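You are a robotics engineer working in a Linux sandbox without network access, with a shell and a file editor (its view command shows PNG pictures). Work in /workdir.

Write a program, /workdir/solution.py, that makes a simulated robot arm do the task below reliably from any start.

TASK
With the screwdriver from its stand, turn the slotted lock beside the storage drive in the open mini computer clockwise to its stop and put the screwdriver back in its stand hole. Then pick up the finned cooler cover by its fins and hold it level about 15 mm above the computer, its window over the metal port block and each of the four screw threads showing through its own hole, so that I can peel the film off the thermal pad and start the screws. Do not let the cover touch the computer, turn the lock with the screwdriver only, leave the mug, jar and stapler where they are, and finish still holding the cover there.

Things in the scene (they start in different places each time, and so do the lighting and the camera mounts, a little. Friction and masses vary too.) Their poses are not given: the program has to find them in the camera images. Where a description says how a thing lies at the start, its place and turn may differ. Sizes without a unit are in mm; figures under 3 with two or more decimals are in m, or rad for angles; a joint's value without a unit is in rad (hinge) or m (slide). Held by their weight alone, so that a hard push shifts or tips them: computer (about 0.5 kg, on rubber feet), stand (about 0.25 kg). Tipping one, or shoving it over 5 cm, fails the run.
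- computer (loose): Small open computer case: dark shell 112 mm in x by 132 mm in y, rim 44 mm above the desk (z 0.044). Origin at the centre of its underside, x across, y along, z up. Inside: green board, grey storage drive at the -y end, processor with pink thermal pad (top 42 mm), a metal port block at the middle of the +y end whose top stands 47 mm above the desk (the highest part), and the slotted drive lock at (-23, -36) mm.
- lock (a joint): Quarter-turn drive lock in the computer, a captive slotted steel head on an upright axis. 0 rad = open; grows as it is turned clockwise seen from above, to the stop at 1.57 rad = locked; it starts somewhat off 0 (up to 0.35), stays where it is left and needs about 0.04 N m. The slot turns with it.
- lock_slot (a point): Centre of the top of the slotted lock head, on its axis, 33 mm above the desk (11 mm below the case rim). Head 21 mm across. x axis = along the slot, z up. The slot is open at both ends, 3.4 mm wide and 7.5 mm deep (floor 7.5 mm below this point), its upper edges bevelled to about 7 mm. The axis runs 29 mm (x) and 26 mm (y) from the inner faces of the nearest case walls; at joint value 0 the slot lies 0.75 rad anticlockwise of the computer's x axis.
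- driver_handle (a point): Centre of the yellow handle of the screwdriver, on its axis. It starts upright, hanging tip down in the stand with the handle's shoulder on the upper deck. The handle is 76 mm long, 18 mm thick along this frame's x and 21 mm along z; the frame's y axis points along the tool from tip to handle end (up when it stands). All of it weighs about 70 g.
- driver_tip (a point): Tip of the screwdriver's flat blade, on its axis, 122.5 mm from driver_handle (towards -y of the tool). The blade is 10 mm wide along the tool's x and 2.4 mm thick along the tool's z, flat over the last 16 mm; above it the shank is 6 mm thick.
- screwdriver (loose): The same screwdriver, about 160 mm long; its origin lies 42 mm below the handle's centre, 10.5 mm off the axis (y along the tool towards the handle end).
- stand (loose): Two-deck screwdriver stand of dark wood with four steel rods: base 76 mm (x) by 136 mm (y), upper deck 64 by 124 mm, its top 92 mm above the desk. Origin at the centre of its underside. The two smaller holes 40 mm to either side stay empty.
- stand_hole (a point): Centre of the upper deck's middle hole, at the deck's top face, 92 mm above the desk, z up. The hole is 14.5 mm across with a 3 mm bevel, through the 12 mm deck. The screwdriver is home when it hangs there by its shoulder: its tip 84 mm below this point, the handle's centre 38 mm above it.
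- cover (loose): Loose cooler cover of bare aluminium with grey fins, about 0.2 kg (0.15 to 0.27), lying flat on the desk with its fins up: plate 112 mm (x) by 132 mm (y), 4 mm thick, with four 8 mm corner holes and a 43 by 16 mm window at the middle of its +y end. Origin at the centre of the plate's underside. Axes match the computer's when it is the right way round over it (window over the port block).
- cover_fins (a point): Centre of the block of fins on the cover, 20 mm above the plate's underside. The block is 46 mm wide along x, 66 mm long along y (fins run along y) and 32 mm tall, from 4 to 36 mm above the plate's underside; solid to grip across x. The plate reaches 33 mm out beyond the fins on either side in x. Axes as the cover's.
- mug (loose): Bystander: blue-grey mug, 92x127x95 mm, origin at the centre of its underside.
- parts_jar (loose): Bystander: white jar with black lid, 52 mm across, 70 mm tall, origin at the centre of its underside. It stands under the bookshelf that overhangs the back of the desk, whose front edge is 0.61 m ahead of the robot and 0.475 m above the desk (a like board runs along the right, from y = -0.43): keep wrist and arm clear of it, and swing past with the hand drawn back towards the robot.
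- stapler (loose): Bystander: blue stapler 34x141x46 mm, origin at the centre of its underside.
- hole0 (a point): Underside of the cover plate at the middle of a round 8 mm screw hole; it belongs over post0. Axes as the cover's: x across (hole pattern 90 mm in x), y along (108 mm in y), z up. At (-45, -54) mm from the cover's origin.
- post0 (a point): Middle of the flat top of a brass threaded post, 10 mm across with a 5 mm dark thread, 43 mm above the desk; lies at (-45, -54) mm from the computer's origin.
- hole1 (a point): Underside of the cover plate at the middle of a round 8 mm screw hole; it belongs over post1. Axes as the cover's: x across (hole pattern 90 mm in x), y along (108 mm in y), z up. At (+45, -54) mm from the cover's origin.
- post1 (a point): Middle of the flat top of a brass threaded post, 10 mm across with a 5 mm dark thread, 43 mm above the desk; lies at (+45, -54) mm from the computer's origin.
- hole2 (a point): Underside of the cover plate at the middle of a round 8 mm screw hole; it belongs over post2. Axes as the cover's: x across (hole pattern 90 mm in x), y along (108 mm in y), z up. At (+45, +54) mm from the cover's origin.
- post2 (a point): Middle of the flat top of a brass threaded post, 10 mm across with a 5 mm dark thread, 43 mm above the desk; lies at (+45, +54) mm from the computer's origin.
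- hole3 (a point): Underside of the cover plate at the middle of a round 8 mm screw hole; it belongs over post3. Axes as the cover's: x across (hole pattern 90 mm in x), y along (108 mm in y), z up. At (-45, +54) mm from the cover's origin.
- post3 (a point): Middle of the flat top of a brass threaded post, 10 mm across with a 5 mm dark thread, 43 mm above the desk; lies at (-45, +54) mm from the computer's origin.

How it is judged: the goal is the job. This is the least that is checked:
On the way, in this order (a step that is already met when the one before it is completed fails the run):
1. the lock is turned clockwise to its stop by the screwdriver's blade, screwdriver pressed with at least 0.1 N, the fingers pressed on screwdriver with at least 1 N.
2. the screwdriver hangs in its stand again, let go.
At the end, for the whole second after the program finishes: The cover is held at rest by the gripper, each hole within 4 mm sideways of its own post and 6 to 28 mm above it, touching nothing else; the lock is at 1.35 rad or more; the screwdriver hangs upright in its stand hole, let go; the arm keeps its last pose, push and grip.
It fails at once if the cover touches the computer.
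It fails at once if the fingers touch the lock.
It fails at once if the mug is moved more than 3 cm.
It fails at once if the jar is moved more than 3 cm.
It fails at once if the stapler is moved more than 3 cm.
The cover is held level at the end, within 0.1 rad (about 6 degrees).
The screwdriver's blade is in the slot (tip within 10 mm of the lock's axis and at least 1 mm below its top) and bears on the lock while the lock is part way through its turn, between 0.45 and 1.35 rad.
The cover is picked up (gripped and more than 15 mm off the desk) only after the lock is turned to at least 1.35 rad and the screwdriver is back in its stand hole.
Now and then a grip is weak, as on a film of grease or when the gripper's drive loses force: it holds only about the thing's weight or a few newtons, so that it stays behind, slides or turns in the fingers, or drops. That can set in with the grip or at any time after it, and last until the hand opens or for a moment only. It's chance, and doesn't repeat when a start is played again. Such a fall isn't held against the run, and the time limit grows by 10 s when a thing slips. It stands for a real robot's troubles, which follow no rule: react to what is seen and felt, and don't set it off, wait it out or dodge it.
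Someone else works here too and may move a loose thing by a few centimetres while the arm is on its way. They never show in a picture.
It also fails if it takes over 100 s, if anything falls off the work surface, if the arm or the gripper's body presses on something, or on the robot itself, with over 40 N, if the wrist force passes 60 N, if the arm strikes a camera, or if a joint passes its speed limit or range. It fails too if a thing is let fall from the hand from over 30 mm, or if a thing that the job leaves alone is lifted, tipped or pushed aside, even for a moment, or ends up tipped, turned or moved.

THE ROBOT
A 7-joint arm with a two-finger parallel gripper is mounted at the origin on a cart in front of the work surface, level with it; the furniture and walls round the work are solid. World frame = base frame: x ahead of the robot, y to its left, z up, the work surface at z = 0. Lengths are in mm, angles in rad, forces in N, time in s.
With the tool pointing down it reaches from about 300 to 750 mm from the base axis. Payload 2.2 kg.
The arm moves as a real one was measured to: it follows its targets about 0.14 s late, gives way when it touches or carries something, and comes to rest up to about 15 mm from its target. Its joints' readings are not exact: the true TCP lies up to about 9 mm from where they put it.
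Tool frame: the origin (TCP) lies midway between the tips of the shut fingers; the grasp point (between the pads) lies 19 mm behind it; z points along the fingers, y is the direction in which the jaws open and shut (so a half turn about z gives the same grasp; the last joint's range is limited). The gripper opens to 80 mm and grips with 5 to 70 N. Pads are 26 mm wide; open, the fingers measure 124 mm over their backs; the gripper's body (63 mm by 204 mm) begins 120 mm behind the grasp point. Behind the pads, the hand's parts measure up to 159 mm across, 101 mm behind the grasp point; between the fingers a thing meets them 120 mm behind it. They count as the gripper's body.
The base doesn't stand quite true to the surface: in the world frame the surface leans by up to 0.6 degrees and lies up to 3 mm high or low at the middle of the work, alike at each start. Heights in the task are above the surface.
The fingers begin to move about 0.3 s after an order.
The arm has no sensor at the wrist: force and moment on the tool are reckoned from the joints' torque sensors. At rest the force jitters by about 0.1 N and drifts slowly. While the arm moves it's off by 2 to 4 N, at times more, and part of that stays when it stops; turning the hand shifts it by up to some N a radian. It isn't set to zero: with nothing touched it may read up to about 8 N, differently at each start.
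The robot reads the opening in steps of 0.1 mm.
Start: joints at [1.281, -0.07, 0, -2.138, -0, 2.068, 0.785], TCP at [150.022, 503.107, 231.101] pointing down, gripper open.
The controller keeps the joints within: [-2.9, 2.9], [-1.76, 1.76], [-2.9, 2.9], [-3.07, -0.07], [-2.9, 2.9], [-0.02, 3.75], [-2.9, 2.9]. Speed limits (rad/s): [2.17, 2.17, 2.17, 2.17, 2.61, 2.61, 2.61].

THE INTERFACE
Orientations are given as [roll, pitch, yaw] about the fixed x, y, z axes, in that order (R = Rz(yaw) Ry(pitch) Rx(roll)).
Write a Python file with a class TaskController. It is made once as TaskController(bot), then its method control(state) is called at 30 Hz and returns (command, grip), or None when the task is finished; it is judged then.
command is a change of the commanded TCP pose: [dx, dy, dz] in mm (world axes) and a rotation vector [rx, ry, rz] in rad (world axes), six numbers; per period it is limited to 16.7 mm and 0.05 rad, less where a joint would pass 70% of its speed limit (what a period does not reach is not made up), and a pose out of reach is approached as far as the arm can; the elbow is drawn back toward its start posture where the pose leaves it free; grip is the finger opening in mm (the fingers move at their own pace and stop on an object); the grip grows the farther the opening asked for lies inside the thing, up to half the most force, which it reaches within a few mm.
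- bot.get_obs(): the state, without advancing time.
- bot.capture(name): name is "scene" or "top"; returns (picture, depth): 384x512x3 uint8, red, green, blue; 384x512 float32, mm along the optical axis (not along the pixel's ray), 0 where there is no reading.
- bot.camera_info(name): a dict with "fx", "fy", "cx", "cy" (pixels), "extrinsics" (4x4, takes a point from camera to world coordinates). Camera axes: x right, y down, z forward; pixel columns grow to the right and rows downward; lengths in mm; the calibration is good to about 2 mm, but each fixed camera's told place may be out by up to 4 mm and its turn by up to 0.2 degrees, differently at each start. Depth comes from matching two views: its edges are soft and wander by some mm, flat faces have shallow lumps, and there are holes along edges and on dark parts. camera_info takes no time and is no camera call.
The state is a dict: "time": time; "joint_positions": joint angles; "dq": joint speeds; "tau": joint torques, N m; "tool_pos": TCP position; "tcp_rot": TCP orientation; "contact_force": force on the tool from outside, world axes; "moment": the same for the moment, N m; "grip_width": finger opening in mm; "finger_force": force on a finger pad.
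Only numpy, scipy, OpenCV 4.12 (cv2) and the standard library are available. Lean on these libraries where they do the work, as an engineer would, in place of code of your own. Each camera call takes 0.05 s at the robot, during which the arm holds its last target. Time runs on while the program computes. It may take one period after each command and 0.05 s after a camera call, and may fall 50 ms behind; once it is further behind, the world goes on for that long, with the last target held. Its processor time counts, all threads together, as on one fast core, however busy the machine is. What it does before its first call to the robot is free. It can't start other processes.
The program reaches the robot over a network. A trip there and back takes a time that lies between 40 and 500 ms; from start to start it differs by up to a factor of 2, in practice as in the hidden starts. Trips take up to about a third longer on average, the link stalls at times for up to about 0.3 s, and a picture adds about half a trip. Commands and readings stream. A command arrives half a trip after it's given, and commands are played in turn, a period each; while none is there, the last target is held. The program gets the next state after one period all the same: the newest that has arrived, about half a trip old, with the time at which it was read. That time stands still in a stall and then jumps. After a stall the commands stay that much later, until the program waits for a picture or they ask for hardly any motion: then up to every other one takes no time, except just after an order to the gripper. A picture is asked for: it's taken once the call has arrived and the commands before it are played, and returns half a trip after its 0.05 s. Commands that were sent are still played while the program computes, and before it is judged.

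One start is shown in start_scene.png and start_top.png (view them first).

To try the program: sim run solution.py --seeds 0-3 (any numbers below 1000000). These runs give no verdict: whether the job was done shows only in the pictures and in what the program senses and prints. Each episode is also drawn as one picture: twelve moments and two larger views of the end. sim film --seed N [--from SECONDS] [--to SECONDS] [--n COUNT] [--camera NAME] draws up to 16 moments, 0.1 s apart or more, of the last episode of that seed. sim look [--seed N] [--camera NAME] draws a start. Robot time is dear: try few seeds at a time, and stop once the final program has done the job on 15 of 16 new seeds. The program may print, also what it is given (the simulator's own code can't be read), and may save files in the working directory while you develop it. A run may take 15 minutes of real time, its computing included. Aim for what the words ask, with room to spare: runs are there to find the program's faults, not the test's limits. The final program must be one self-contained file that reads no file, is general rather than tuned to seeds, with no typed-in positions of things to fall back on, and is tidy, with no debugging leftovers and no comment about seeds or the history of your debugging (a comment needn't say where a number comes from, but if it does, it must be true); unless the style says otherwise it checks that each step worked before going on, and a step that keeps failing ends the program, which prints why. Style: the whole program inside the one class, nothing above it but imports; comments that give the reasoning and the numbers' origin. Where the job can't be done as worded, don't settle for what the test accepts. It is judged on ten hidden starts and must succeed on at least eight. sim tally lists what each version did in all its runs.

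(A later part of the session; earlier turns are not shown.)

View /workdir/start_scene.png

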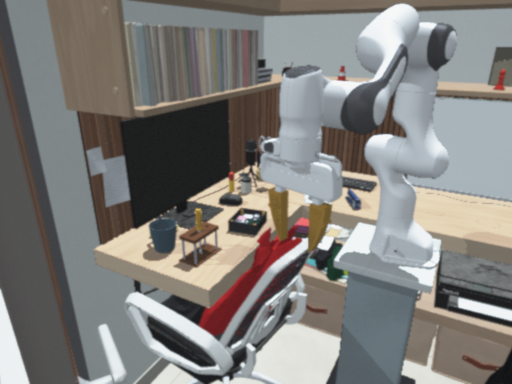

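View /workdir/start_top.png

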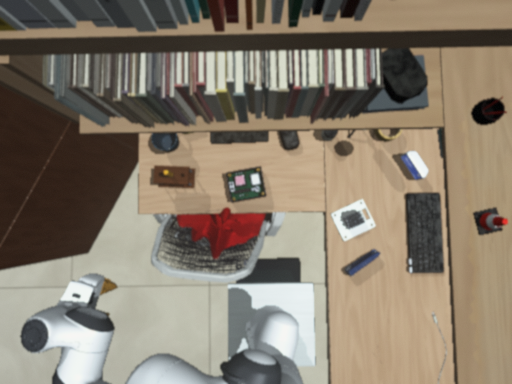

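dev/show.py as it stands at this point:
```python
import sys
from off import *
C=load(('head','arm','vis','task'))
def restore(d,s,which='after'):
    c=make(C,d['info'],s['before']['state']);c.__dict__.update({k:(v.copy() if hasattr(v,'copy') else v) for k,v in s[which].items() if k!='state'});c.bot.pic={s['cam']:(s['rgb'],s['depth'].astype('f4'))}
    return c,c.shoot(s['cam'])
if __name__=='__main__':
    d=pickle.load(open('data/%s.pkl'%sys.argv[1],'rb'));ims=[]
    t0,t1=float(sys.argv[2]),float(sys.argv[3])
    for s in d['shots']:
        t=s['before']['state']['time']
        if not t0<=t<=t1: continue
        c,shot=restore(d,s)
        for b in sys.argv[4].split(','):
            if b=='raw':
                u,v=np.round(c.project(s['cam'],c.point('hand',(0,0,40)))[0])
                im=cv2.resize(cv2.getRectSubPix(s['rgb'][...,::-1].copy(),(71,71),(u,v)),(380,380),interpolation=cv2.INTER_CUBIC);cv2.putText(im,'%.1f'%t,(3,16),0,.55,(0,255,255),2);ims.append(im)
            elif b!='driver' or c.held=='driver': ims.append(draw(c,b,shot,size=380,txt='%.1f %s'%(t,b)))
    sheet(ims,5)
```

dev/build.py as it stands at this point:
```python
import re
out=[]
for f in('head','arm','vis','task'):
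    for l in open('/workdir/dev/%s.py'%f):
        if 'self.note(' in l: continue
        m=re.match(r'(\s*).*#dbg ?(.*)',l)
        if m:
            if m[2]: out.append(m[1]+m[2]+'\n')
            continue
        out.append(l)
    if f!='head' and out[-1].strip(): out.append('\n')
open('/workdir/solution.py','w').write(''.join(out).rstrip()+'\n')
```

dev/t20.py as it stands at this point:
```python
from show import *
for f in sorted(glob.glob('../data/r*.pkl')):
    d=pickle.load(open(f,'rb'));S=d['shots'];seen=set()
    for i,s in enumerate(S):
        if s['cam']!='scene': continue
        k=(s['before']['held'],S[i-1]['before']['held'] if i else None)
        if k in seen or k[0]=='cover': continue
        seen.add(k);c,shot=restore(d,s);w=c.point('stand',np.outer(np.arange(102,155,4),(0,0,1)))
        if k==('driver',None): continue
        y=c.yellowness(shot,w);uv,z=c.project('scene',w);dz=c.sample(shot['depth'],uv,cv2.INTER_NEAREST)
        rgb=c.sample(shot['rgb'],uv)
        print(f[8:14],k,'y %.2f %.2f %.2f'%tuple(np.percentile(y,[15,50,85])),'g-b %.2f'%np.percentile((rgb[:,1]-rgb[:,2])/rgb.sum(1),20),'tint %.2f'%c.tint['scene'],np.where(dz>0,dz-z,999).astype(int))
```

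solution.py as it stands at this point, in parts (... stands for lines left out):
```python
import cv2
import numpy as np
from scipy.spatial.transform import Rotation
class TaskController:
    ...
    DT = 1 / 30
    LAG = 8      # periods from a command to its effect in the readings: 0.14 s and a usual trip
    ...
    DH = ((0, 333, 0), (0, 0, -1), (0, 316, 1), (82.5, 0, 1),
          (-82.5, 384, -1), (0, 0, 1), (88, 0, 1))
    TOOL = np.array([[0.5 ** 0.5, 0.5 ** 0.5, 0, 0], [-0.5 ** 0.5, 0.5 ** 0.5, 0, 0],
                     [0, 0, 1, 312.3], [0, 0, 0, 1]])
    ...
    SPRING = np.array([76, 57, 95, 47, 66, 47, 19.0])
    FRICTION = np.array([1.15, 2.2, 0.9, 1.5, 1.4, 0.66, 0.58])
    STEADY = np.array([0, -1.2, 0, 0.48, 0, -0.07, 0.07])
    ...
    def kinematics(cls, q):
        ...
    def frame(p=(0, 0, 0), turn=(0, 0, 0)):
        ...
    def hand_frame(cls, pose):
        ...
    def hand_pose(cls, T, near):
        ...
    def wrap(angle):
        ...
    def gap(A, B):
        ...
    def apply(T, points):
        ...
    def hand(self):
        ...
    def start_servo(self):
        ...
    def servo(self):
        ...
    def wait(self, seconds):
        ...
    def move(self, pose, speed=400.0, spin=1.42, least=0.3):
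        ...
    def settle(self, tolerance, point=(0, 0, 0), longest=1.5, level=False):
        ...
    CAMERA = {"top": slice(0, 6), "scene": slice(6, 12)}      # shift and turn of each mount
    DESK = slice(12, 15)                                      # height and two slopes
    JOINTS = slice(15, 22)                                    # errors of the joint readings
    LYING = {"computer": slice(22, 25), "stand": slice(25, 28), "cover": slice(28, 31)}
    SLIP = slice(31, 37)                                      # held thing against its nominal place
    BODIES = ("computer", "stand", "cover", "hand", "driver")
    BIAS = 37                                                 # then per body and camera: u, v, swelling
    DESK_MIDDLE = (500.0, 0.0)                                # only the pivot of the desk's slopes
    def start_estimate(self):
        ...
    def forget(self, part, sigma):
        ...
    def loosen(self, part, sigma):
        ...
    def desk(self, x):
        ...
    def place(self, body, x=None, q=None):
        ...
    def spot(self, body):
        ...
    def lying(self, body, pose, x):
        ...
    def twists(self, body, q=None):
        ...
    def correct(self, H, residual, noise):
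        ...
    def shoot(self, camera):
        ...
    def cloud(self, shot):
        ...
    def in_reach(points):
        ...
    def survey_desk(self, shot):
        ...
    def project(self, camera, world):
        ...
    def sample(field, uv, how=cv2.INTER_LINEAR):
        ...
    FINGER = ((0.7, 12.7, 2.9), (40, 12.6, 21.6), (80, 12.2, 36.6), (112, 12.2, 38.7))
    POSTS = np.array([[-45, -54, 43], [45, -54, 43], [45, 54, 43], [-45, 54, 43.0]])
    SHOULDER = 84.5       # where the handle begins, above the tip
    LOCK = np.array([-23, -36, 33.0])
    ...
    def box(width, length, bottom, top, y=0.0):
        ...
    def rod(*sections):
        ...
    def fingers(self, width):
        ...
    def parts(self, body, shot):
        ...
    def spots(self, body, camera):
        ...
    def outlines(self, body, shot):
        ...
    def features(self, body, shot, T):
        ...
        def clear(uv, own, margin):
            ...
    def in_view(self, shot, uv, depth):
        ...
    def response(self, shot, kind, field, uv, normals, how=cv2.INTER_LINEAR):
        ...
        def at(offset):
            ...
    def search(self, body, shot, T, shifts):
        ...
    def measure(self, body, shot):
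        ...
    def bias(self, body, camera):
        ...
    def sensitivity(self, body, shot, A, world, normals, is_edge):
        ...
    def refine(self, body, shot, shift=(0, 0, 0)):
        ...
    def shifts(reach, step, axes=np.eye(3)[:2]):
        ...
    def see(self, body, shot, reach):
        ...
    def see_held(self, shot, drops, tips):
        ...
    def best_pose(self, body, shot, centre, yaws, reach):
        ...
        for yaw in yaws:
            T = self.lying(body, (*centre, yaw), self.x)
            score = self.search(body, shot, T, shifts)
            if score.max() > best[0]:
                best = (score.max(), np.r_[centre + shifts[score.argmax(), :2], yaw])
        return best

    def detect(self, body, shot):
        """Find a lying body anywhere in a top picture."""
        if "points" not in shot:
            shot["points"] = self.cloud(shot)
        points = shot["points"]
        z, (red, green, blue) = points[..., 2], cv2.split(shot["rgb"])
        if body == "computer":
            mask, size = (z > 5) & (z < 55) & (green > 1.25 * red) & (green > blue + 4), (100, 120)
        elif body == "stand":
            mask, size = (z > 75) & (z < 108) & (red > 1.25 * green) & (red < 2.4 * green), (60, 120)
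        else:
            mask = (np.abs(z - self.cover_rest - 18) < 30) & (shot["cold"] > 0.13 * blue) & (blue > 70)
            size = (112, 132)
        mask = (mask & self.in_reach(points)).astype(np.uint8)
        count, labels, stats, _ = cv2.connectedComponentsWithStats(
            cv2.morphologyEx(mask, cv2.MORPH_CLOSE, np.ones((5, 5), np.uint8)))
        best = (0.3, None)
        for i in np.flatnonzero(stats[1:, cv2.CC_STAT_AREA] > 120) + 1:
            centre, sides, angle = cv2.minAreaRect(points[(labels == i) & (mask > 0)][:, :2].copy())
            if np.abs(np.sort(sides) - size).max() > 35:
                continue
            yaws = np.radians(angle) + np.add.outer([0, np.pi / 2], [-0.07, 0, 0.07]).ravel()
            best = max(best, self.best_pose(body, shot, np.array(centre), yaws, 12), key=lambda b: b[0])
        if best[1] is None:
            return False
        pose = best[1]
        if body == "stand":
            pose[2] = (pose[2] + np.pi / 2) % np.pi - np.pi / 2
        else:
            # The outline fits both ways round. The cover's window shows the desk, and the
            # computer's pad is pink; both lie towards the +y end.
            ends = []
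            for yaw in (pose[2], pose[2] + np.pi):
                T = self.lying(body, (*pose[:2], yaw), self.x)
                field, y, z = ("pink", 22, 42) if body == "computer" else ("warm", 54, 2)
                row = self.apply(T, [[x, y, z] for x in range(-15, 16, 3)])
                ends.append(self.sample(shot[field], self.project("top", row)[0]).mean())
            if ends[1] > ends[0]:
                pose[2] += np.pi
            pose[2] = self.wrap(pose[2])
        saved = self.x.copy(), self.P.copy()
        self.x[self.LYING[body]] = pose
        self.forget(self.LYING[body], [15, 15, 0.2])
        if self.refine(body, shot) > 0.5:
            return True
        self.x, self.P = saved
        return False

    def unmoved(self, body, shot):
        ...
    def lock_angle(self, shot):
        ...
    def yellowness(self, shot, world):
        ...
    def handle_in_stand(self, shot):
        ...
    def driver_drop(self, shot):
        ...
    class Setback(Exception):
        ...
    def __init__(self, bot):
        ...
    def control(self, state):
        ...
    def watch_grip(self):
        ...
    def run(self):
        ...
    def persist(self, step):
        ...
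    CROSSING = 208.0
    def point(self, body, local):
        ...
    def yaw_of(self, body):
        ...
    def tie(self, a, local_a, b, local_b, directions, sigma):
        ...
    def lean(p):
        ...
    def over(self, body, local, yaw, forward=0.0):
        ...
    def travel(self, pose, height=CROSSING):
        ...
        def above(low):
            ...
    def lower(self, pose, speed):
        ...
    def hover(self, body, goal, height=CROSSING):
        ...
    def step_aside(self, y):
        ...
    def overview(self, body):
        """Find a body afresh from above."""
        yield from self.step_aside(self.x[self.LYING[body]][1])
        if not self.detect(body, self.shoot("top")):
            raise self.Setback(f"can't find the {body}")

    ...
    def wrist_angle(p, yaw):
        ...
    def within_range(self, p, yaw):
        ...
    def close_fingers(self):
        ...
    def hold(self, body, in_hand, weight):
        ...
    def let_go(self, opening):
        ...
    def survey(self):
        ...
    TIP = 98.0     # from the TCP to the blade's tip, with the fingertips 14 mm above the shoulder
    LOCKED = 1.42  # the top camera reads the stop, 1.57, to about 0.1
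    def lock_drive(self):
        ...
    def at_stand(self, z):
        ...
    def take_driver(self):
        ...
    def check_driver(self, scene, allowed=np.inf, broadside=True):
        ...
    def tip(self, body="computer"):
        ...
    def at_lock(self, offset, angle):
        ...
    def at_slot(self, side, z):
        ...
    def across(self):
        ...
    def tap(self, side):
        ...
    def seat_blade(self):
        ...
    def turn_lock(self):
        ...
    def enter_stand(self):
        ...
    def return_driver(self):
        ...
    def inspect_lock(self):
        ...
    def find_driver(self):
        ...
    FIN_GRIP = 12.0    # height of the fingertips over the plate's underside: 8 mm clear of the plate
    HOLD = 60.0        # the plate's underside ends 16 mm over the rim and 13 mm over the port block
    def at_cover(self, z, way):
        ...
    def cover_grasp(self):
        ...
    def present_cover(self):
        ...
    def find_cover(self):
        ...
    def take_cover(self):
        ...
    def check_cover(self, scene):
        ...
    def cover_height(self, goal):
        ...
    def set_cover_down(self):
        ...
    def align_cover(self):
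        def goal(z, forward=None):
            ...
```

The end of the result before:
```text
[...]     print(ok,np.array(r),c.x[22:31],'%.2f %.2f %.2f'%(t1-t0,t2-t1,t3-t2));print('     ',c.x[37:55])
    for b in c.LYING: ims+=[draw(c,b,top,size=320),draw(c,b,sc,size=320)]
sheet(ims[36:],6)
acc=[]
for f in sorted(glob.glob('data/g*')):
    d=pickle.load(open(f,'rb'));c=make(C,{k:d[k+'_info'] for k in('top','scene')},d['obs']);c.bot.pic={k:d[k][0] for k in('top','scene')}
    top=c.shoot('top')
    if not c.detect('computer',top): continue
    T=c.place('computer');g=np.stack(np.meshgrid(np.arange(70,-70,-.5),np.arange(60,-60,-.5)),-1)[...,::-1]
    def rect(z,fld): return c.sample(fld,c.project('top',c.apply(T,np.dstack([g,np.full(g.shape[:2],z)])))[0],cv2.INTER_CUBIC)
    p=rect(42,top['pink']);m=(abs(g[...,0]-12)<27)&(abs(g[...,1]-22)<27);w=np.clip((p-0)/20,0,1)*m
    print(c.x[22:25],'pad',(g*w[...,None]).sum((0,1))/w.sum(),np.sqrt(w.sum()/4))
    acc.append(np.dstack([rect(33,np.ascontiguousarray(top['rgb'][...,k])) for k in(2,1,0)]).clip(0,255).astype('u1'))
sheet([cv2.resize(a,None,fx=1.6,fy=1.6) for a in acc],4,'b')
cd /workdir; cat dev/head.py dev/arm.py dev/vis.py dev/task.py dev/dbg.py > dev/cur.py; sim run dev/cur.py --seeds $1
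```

```bash
cd /workdir && cat dev/off.py; cat > dev/t30.py <<'E'
from show import *
d=pickle.load(open('data/r48993.pkl','rb'));ims=[]
for s in d['shots']:
    t=s['before']['state']['time']
    if s['cam']!='top' or not(t<1 or t>15): continue
    c,shot=restore(d,s,'before')
    P=c.cloud(shot);z=P[...,2];r,g,b=cv2.split(shot['rgb'])
    m=((z>5)&(z<55)&(g>1.25*r)&(g>b+4)&c.in_reach(P)).astype('u1')
    n,l,st,_=cv2.connectedComponentsWithStats(cv2.morphologyEx(m,cv2.MORPH_CLOSE,np.ones((5,5),'u1')))
    print(t,[(st[i,4],cv2.minAreaRect(P[(l==i)&(m>0)][:,:2].copy())) for i in range(1,n) if st[i,4]>60])
    u,v=np.round(c.project('top',np.array([490,230,30.]))[0]).astype(int)
    a=s['rgb'][...,::-1].copy();b2=a.copy();b2[m>0]=(0,0,255);b2[s['depth']==0]=(255,0,0)
    for im in (a,b2): ims.append(cv2.resize(im[v-50:v+50,u-50:u+50],(400,400),interpolation=0))
sheet(ims[:8],4)
E
python3 dev/t30.py
```

View /workdir/pics/a.png

```text
import numpy as np,cv2,pickle,glob,time
np.set_printoptions(precision=2,suppress=True,linewidth=200)
def load(files=('head','arm','vis')):
    ns={};exec(compile(''.join(open('/workdir/dev/%s.py'%f).read() for f in files),'sol','exec'),ns);return ns['TaskController']
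class Bot:
    def __init__(s,info):s.info=info
    def camera_info(s,c):return s.info[c]
    def capture(s,c):return s.pic[c]
    def get_obs(s):return s.obs
def make(C,info,obs):
    c=C.__new__(C);c.bot=Bot(info);c.bot.obs=c.state=obs;c.tint={};c.driver_home=True;c.start_estimate();return c
def draw(c,body,shot,H=28,size=460,txt=''):
    T=c.place(body,q=shot['q']);cam=shot['camera']
    mid={'hand':[0,0,-45],'stand':[0,0,100]}.get(body,[0,0,20]) if body!='driver' else [0,0,50]
    u,v=np.round(c.project(cam,c.apply(T,mid))[0]);k=size/(2*H+1)
    im=cv2.resize(cv2.getRectSubPix(shot['rgb'][...,::-1].astype('u1'),(2*H+1,2*H+1),(u,v)),(size,size),interpolation=cv2.INTER_CUBIC)
    f=lambda p:tuple(np.round((p-(u,v))*k+size/2-.5).astype(int))
    for ft in c.features(body,shot,T):
        for p in c.project(cam,c.apply(T,ft[3]))[0]: cv2.circle(im,f(p),1,(255,0,255),-1)
    rows,w=c.measure(body,shot)
    if rows:
        uv=c.project(cam,rows[0])[0]+c.x[c.bias(body,cam)][:2]+c.x[c.bias(body,cam)][2]*rows[1]*rows[4][:,None]
        for p,n,o in zip(uv,rows[1],rows[2]): cv2.circle(im,f(p+n*o),2,(0,255,0) if abs(o)<.7 else (0,0,255),-1)
    cv2.putText(im,txt,(3,16),0,.55,(0,255,255),2)
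    return im
def sheet(ims,n=4,name='a'):
    ims=list(ims)
    while len(ims)%n: ims.append(ims[0]*0)
    cv2.imwrite('/workdir/pics/%s.png'%name,np.vstack([np.hstack(ims[i:i+n]) for i in range(0,len(ims),n)]))
0.1833 [(np.int32(324), ((489.61822509765625, 230.31683349609375), (98.64724731445312, 101.45447540283203), 3.0815515518188477))]
19.5667 []
24.4167 []
29.325 []
34.1667 []
39.0583 []
```

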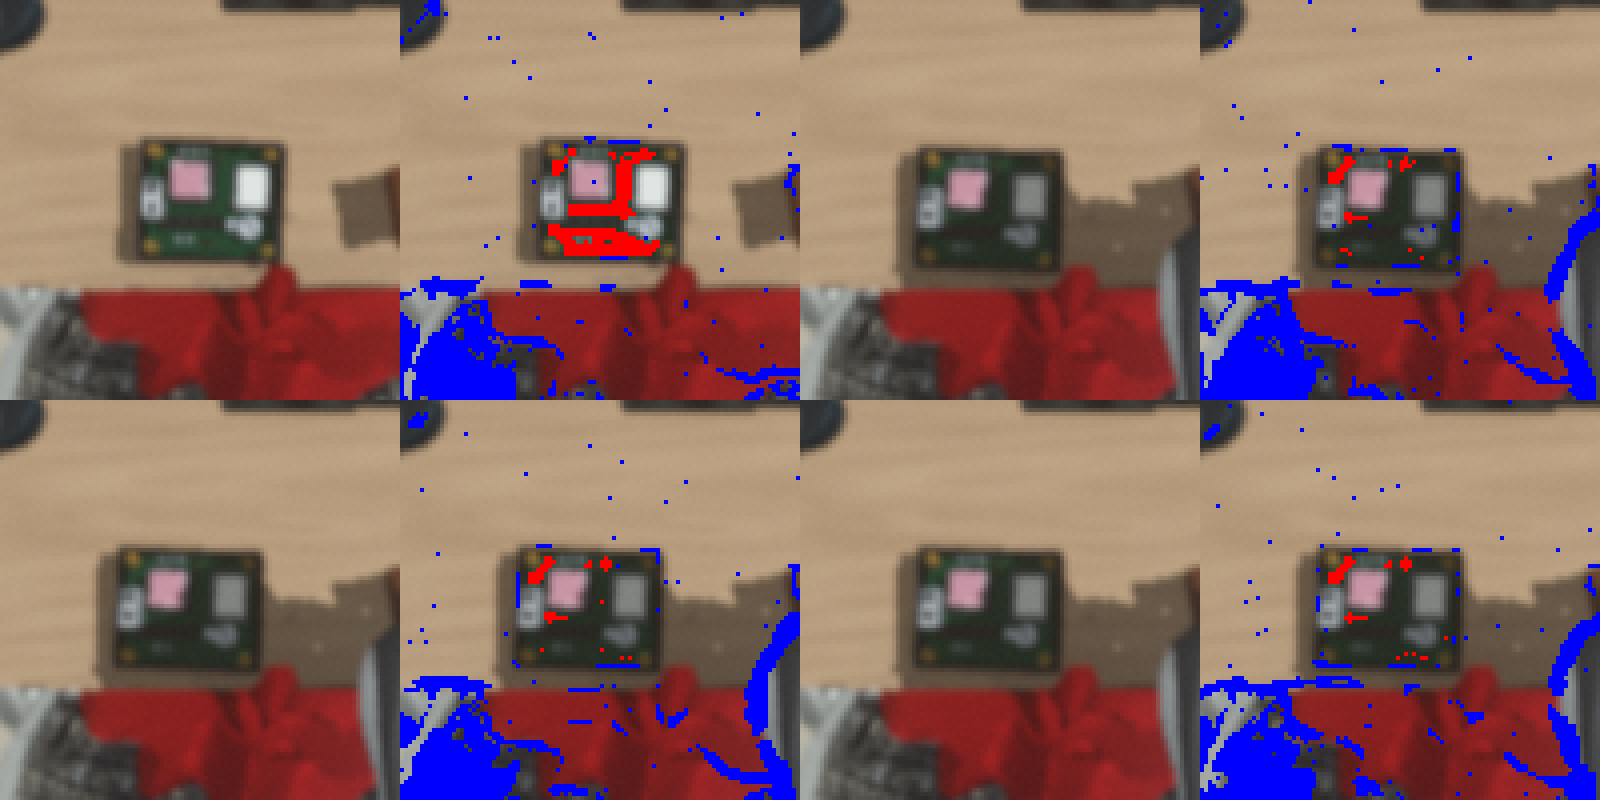

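```bash
cd /workdir && cat dev/ed.py; ls data | wc -l; cat > dev/t31.py <<'E'
from show import *
d=pickle.load(open('data/r48993.pkl','rb'))
for s in d['shots']:
    t=s['before']['state']['time']
    if s['cam']!='top' or not(t<1 or 15<t<25): continue
    c,shot=restore(d,s,'before')
    P=c.cloud(shot);z=P[...,2];r,g,b=cv2.split(shot['rgb'])
    for nm,mm in (('g>r,g>b',(g>r)&(g>b)),('1.05',(g>1.05*r)&(g>b+2)),('1.1',(g>1.1*r)&(g>b+2))):
        m=((z>5)&(z<55)&mm&c.in_reach(P)).astype('u1')
        n,l,st,_=cv2.connectedComponentsWithStats(cv2.morphologyEx(m,cv2.MORPH_CLOSE,np.ones((5,5),'u1')))
        print(t,nm,[(int(st[i,4]),np.round(np.hstack(cv2.minAreaRect(P[(l==i)&(m>0)][:,:2].copy())))) for i in range(1,n) if st[i,4]>60])
    if t>1:
        t0=time.process_time();e=c.x[22:25].copy();print(e,c.best_pose('computer',shot,e[:2],e[2]+np.arange(-.21,.22,.07),60),time.process_time()-t0)
E
python3 dev/t31.py
```

```text
class F:
    def __init__(s,n): s.p='/workdir/dev/%s.py'%n;s.t=open(s.p).read()
    def sub(s,a,b,new):
        assert s.t.count(a)==1,(a,s.t.count(a));i=s.t.index(a);j=s.t.index(b,i) if b else len(s.t);s.t=s.t[:i]+new+s.t[j:];s.save()
    def rep(s,a,b):
        assert s.t.count(a)==1,(a,s.t.count(a));s.t=s.t.replace(a,b);s.save()
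    def save(s): open(s.p,'w').write(s.t)
39
0.1833 g>r,g>b [(584, array([ 479., -321.,  134.,  113.,   55.])), (678, array([492., 223., 121., 106.,  90.]))]
0.1833 1.05 [(523, array([491., 222., 120., 103.,  88.])), (64, array([ 476., -308.,   68.,   49.,   54.]))]
0.1833 1.1 [(464, array([491., 223., 117., 103.,  88.]))]
19.5667 g>r,g>b [(585, array([ 480., -318.,  134.,  112.,   56.])), (656, array([484., 245., 120., 103.,  89.]))]
19.5667 1.05 [(504, array([485., 246.,  99., 117.,   0.]))]
19.5667 1.1 [(431, array([485., 245., 116.,  99.,  90.]))]
[492.01 221.77  -0.04] (np.float64(0.6133933067321777), array([483.01, 242.77,  -0.04])) 0.25904989200000017
24.4167 g>r,g>b [(523, array([ 479., -318.,  134.,  114.,   56.])), (662, array([485., 245., 123.,  99.,  90.]))]
24.4167 1.05 [(498, array([485., 245.,  99., 118.,   0.]))]
24.4167 1.1 [(429, array([485., 245.,  99., 118.,   0.]))]
[492.01 221.77  -0.04] (np.float64(0.609677255153656), array([483.01, 242.77,  -0.04])) 0.2629070029999998
```

```bash
cd /workdir/dev && python3 - <<'E'
from ed import F
v=F('vis')
v.rep('''    def detect(self, body, shot):
        """Find a lying body anywhere in a top picture."""
''','''    def detect(self, body, shot, known=False):
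        """Find a lying body anywhere in a top picture by colour, height and size. If it is known
        where it last lay, its outline is also sought near there, since shade can mask its colour."""
''')
v.rep('(green > 1.25 * red) & (green > blue + 4), (100, 120)','(green > 1.1 * red) & (green > blue + 2), (100, 120)')
v.rep('''        if best[1] is None:
            return False
''','''        if best[1] is None and known:
            last = self.x[self.LYING[body]]
            yaws = last[2] + np.arange(-0.21, 0.22, 0.07)
            best = max(best, self.best_pose(body, shot, last[:2], yaws, 60), key=lambda b: b[0])
        if best[1] is None:
            return False
''')
F('task').rep('if not self.detect(body, self.shoot("top")):\n            raise self.Setback(f"can\'t find','if not self.detect(body, self.shoot("top"), known=True):\n            raise self.Setback(f"can\'t find')
E
cat > t32.py <<'E'
from show import *
# every first top picture, as it is and darkened as by shade; also with the colour mask disabled
for f in sorted(glob.glob('data/r*.pkl')):
    d=pickle.load(open(f,'rb'));s=d['shots'][0]
    if s['cam']!='top': continue
    out=[]
    try: c=make(C,d['info'],s['before']['state'])
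    except Exception as e: print(f,e);continue
    c.bot.pic={'top':(s['rgb'],s['depth'].astype('f4'))};top=c.shoot('top')
    ok=[c.detect(b,top) for b in c.LYING];x,P=c.x.copy(),c.P.copy();l0=c.lock_angle(top)
    c.bot.pic={'top':((s['rgb']*np.array([.56,.56,.57])).astype('u1'),s['depth'].astype('f4'))};dark=c.shoot('top')
    r=[]
    for b in c.LYING:
        c.x,c.P=x.copy(),P.copy();k=c.detect(b,dark);r.append((k,round(float(np.hypot(*(c.x-x)[c.LYING[b]][:2])),1)))
    l1=c.lock_angle(dark)
    dark['points']=dark['points']*np.nan
    for b in c.LYING:
        c.x,c.P=x.copy(),P.copy();c.x[c.LYING[b]]+=np.random.uniform(-1,1,3)*[35,35,.15];k=c.detect(b,dark,True);e=(c.x-x)[c.LYING[b]];r.append((k,round(float(np.hypot(*e[:2])),1),round(float(c.wrap(e[2])),2)))
    print(f[5:],ok,r,'%.2f %.2f'%(l0,l1))
d=pickle.load(open('data/r48993.pkl','rb'))
for s in d['shots']:
    if s['cam']=='top' and s['before']['state']['time']>15:
        c,shot=restore(d,s,'before');l=c.lock if hasattr(c,'lock') else None;print(c.detect('computer',shot,True),c.x[22:25],c.lock_angle(shot),l)
E
cd ..; python3 dev/t32.py; python3 dev/t1.py | grep True
```

```text
r31063.pkl [True, True, True] [(True, 0.0), (True, 0.2), (True, 0.0), (True, 0.1, -0.0), (True, 0.2, 0.0), (True, 0.1, 0.0)] 0.04 0.04
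r34323.pkl [True, True, True] [(True, 0.0), (True, 0.0), (True, 0.1), (True, 0.1, 0.0), (True, 0.0, -0.0), (True, 0.1, 0.0)] 0.31 0.31
r42801.pkl [True, True, True] [(True, 0.1), (True, 0.1), (True, 0.1), (True, 0.1, -0.0), (True, 0.1, 0.0), (True, 0.1, 0.0)] 0.35 0.35
r47895.pkl [True, True, True] [(True, 0.0), (True, 0.1), (True, 0.0), (True, 0.1, 0.0), (True, 0.2, 0.0), (True, 0.1, 0.0)] 0.06 0.06
r48993.pkl [True, True, True] [(True, 0.1), (True, 0.1), (True, 0.0), (True, 0.1, 0.0), (True, 0.1, -0.0), (True, 0.1, 0.0)] 0.10 0.10
r61739.pkl [True, True, True] [(True, 0.3), (True, 0.1), (True, 0.1), (True, 0.7, -0.01), (True, 0.1, -0.0), (True, 0.1, 0.0)] 0.27 0.27
r66492.pkl [True, True, True] [(True, 0.0), (True, 0.1), (True, 0.1), (True, 0.1, -0.0), (True, 0.0, -0.0), (True, 0.0, -0.0)] 0.22 0.23
r80024.pkl [True, True, True] [(True, 0.1), (True, 0.1), (True, 0.1), (True, 0.1, -0.0), (True, 0.0, 0.0), (True, 0.0, -0.0)] 0.04 0.04
r81254.pkl [True, True, True] [(True, 0.1), (True, 0.1), (True, 0.1), (True, 0.0, 0.0), (True, 0.1, 0.0), (True, 0.1, -0.0)] 0.19 0.19
r82146.pkl [True, True, True] [(True, 0.1), (True, 0.1), (True, 0.1), (True, 0.2, 0.0), (True, 0.1, -0.0), (True, 0.1, 0.0)] 0.31 0.31
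r87663.pkl [True, True, True] [(True, 0.0), (True, 0.1), (True, 0.0), (True, 0.0, 0.0), (True, 0.1, -0.0), (True, 0.1, 0.0)] 0.01 0.01
r87701.pkl [True, True, True] [(True, 0.1), (True, 0.1), (True, 0.1), (True, 0.1, -0.0), (True, 0.1, 0.0), (True, 0.1, 0.0)] 0.12 0.12
r89854.pkl [True, True, True] [(True, 0.1), (True, 0.1), (True, 0.0), (True, 0.1, 0.0), (True, 0.0, 0.0), (True, 0.1, 0.0)] 0.16 0.16
r9417.pkl [True, True, True] [(True, 0.2), (True, 0.1), (True, 0.1), (True, 0.2, 0.0), (True, 0.1, 0.0), (True, 0.1, -0.0)] 0.20 0.20
r96831.pkl [True, True, True] [(True, 0.1), (True, 0.1), (True, 0.1), (True, 0.2, 0.0), (True, 0.1, 0.0), (True, 0.1, 0.0)] 0.23 0.23
r97600.pkl [True, True, True] [(True, 0.0), (True, 0.1), (True, 0.1), (True, 0.1, -0.0), (True, 0.1, 0.0), (True, 0.1, 0.0)] 0.23 0.23
True [483.65 242.39  -0.04] 0.08081729681378709 None
True [483.71 242.46  -0.04] 0.050916011823964075 None
True [483.63 242.38  -0.04] 0.07332738981665424 None
True [483.66 242.42  -0.04] 0.08885833537214054 None
True [483.64 242.39  -0.04] 0.08329406955663084 None
[True, True, True] [1.   0.85 1.  ] [ 504.9   100.14    0.16  511.74  349.43    0.26  442.85 -251.69    2.26] 0.06 0.16 0.06
[True, True, True] [0.94 0.86 0.71] [ 543.31 -220.66   -0.04  498.51  333.34    0.    481.19   77.79   -3.13] 0.03 0.16 0.07
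[True, True, True] [0.83 0.91 1.  ] [ 533.67 -287.88   -0.1   503.81  -27.52   -0.07  511.14  303.11    2.17] 0.03 0.16 0.06
[True, True, True] [1.   0.89 1.  ] [ 514.43  326.69    0.05  525.84  -32.22    0.01  528.27 -288.85    0.41] 0.03 0.16 0.07
[True, True, True] [0.88 0.74 1.  ] [ 501.06  115.43   -0.19  550.19  277.34   -0.16  399.2  -299.69    1.88] 0.03 0.16 0.06
[True, True, True] [0.95 0.71 1.  ] [ 501.     50.22    0.17  553.4   339.63    0.22  501.07 -205.23    1.29] 0.03 0.16 0.06
[True, True, True] [0.  0.9 1. ] [ 527.17 -348.26    0.24  514.68  275.33    0.2   500.58  -40.86   -1.55] 0.03 0.16 0.04
[True, True, True] [0.97 0.84 1.  ] [ 497.86  314.71    0.23  487.07  119.99   -0.08  480.96 -221.62    3.13] 0.04 0.16 0.07
[True, True, True] [1.   0.95 1.  ] [ 514.57 -230.81   -0.09  478.85   -0.79    0.04  518.51  309.6    -0.18] 0.03 0.16 0.06
[True, True, True] [0.   0.69 1.  ] [ 445.23 -305.01    0.14  551.76   91.59   -0.26  526.74  287.23    1.32] 0.03 0.15 0.05
[True, True, True] [0.85 0.   1.  ] [ 495.38  393.18    0.22  495.07 -256.17   -0.26  509.85  118.41    1.46] 0.03 0.15 0.04
[True, True, True] [0.89 0.87 1.  ] [ 497.2  -241.78    0.08  511.02  298.43    0.06  515.15  -20.08   -3.15] 0.03 0.14 0.06
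```

View /workdir/pics/a.png

```bash
cd /workdir && python3 dev/build.py && python3 -m pyflakes solution.py; wc -l solution.py; sim run solution.py --seeds 206
```

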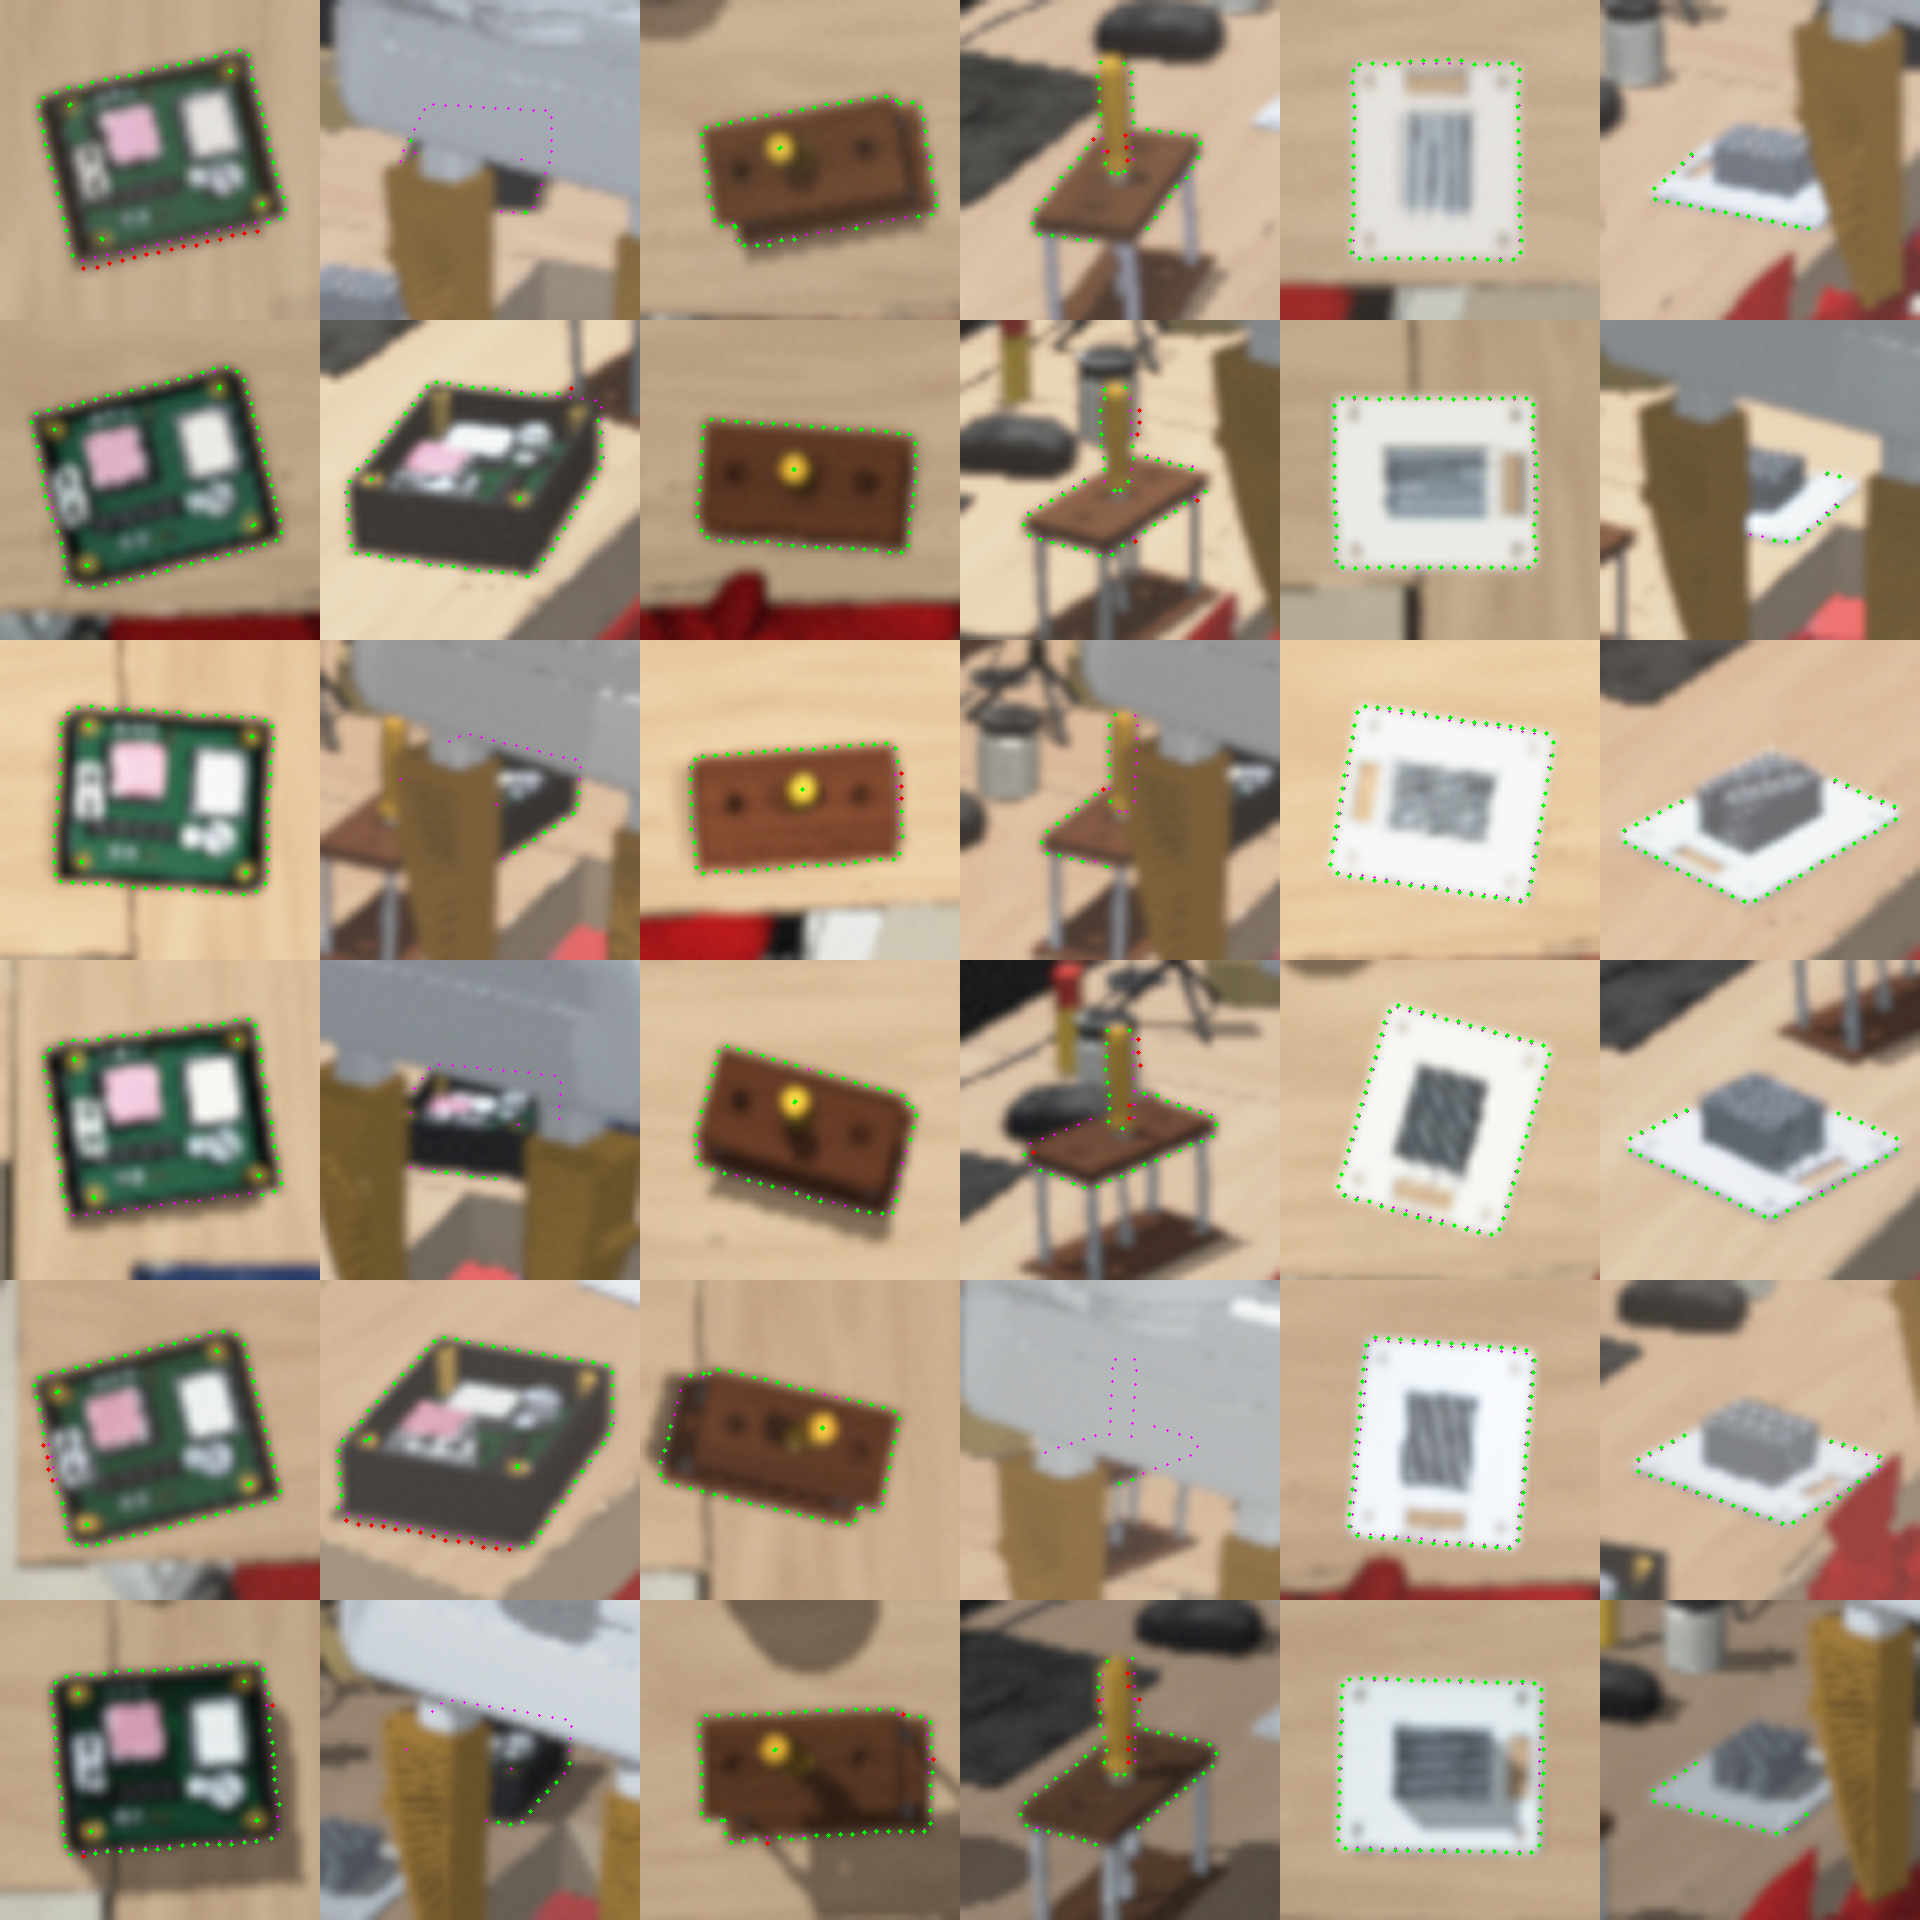

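```text
1283 solution.py
seed 206: ran (57.23 s, 0.55 s of it while the program computed)
  peaks (forces smoothed over 0.04 s; joint_speed as a share of its limit): {'wrist_N': 8.61, 'joint_speed': 0.52}; upsets: ['computer was moved 22 mm at 16.6 s']
  printed:
    Done at 55.9 s: holes within 0.9 mm of the posts.
seed 206 drawn, picture: /workdir/pics/film_83_206.png
1 run
```

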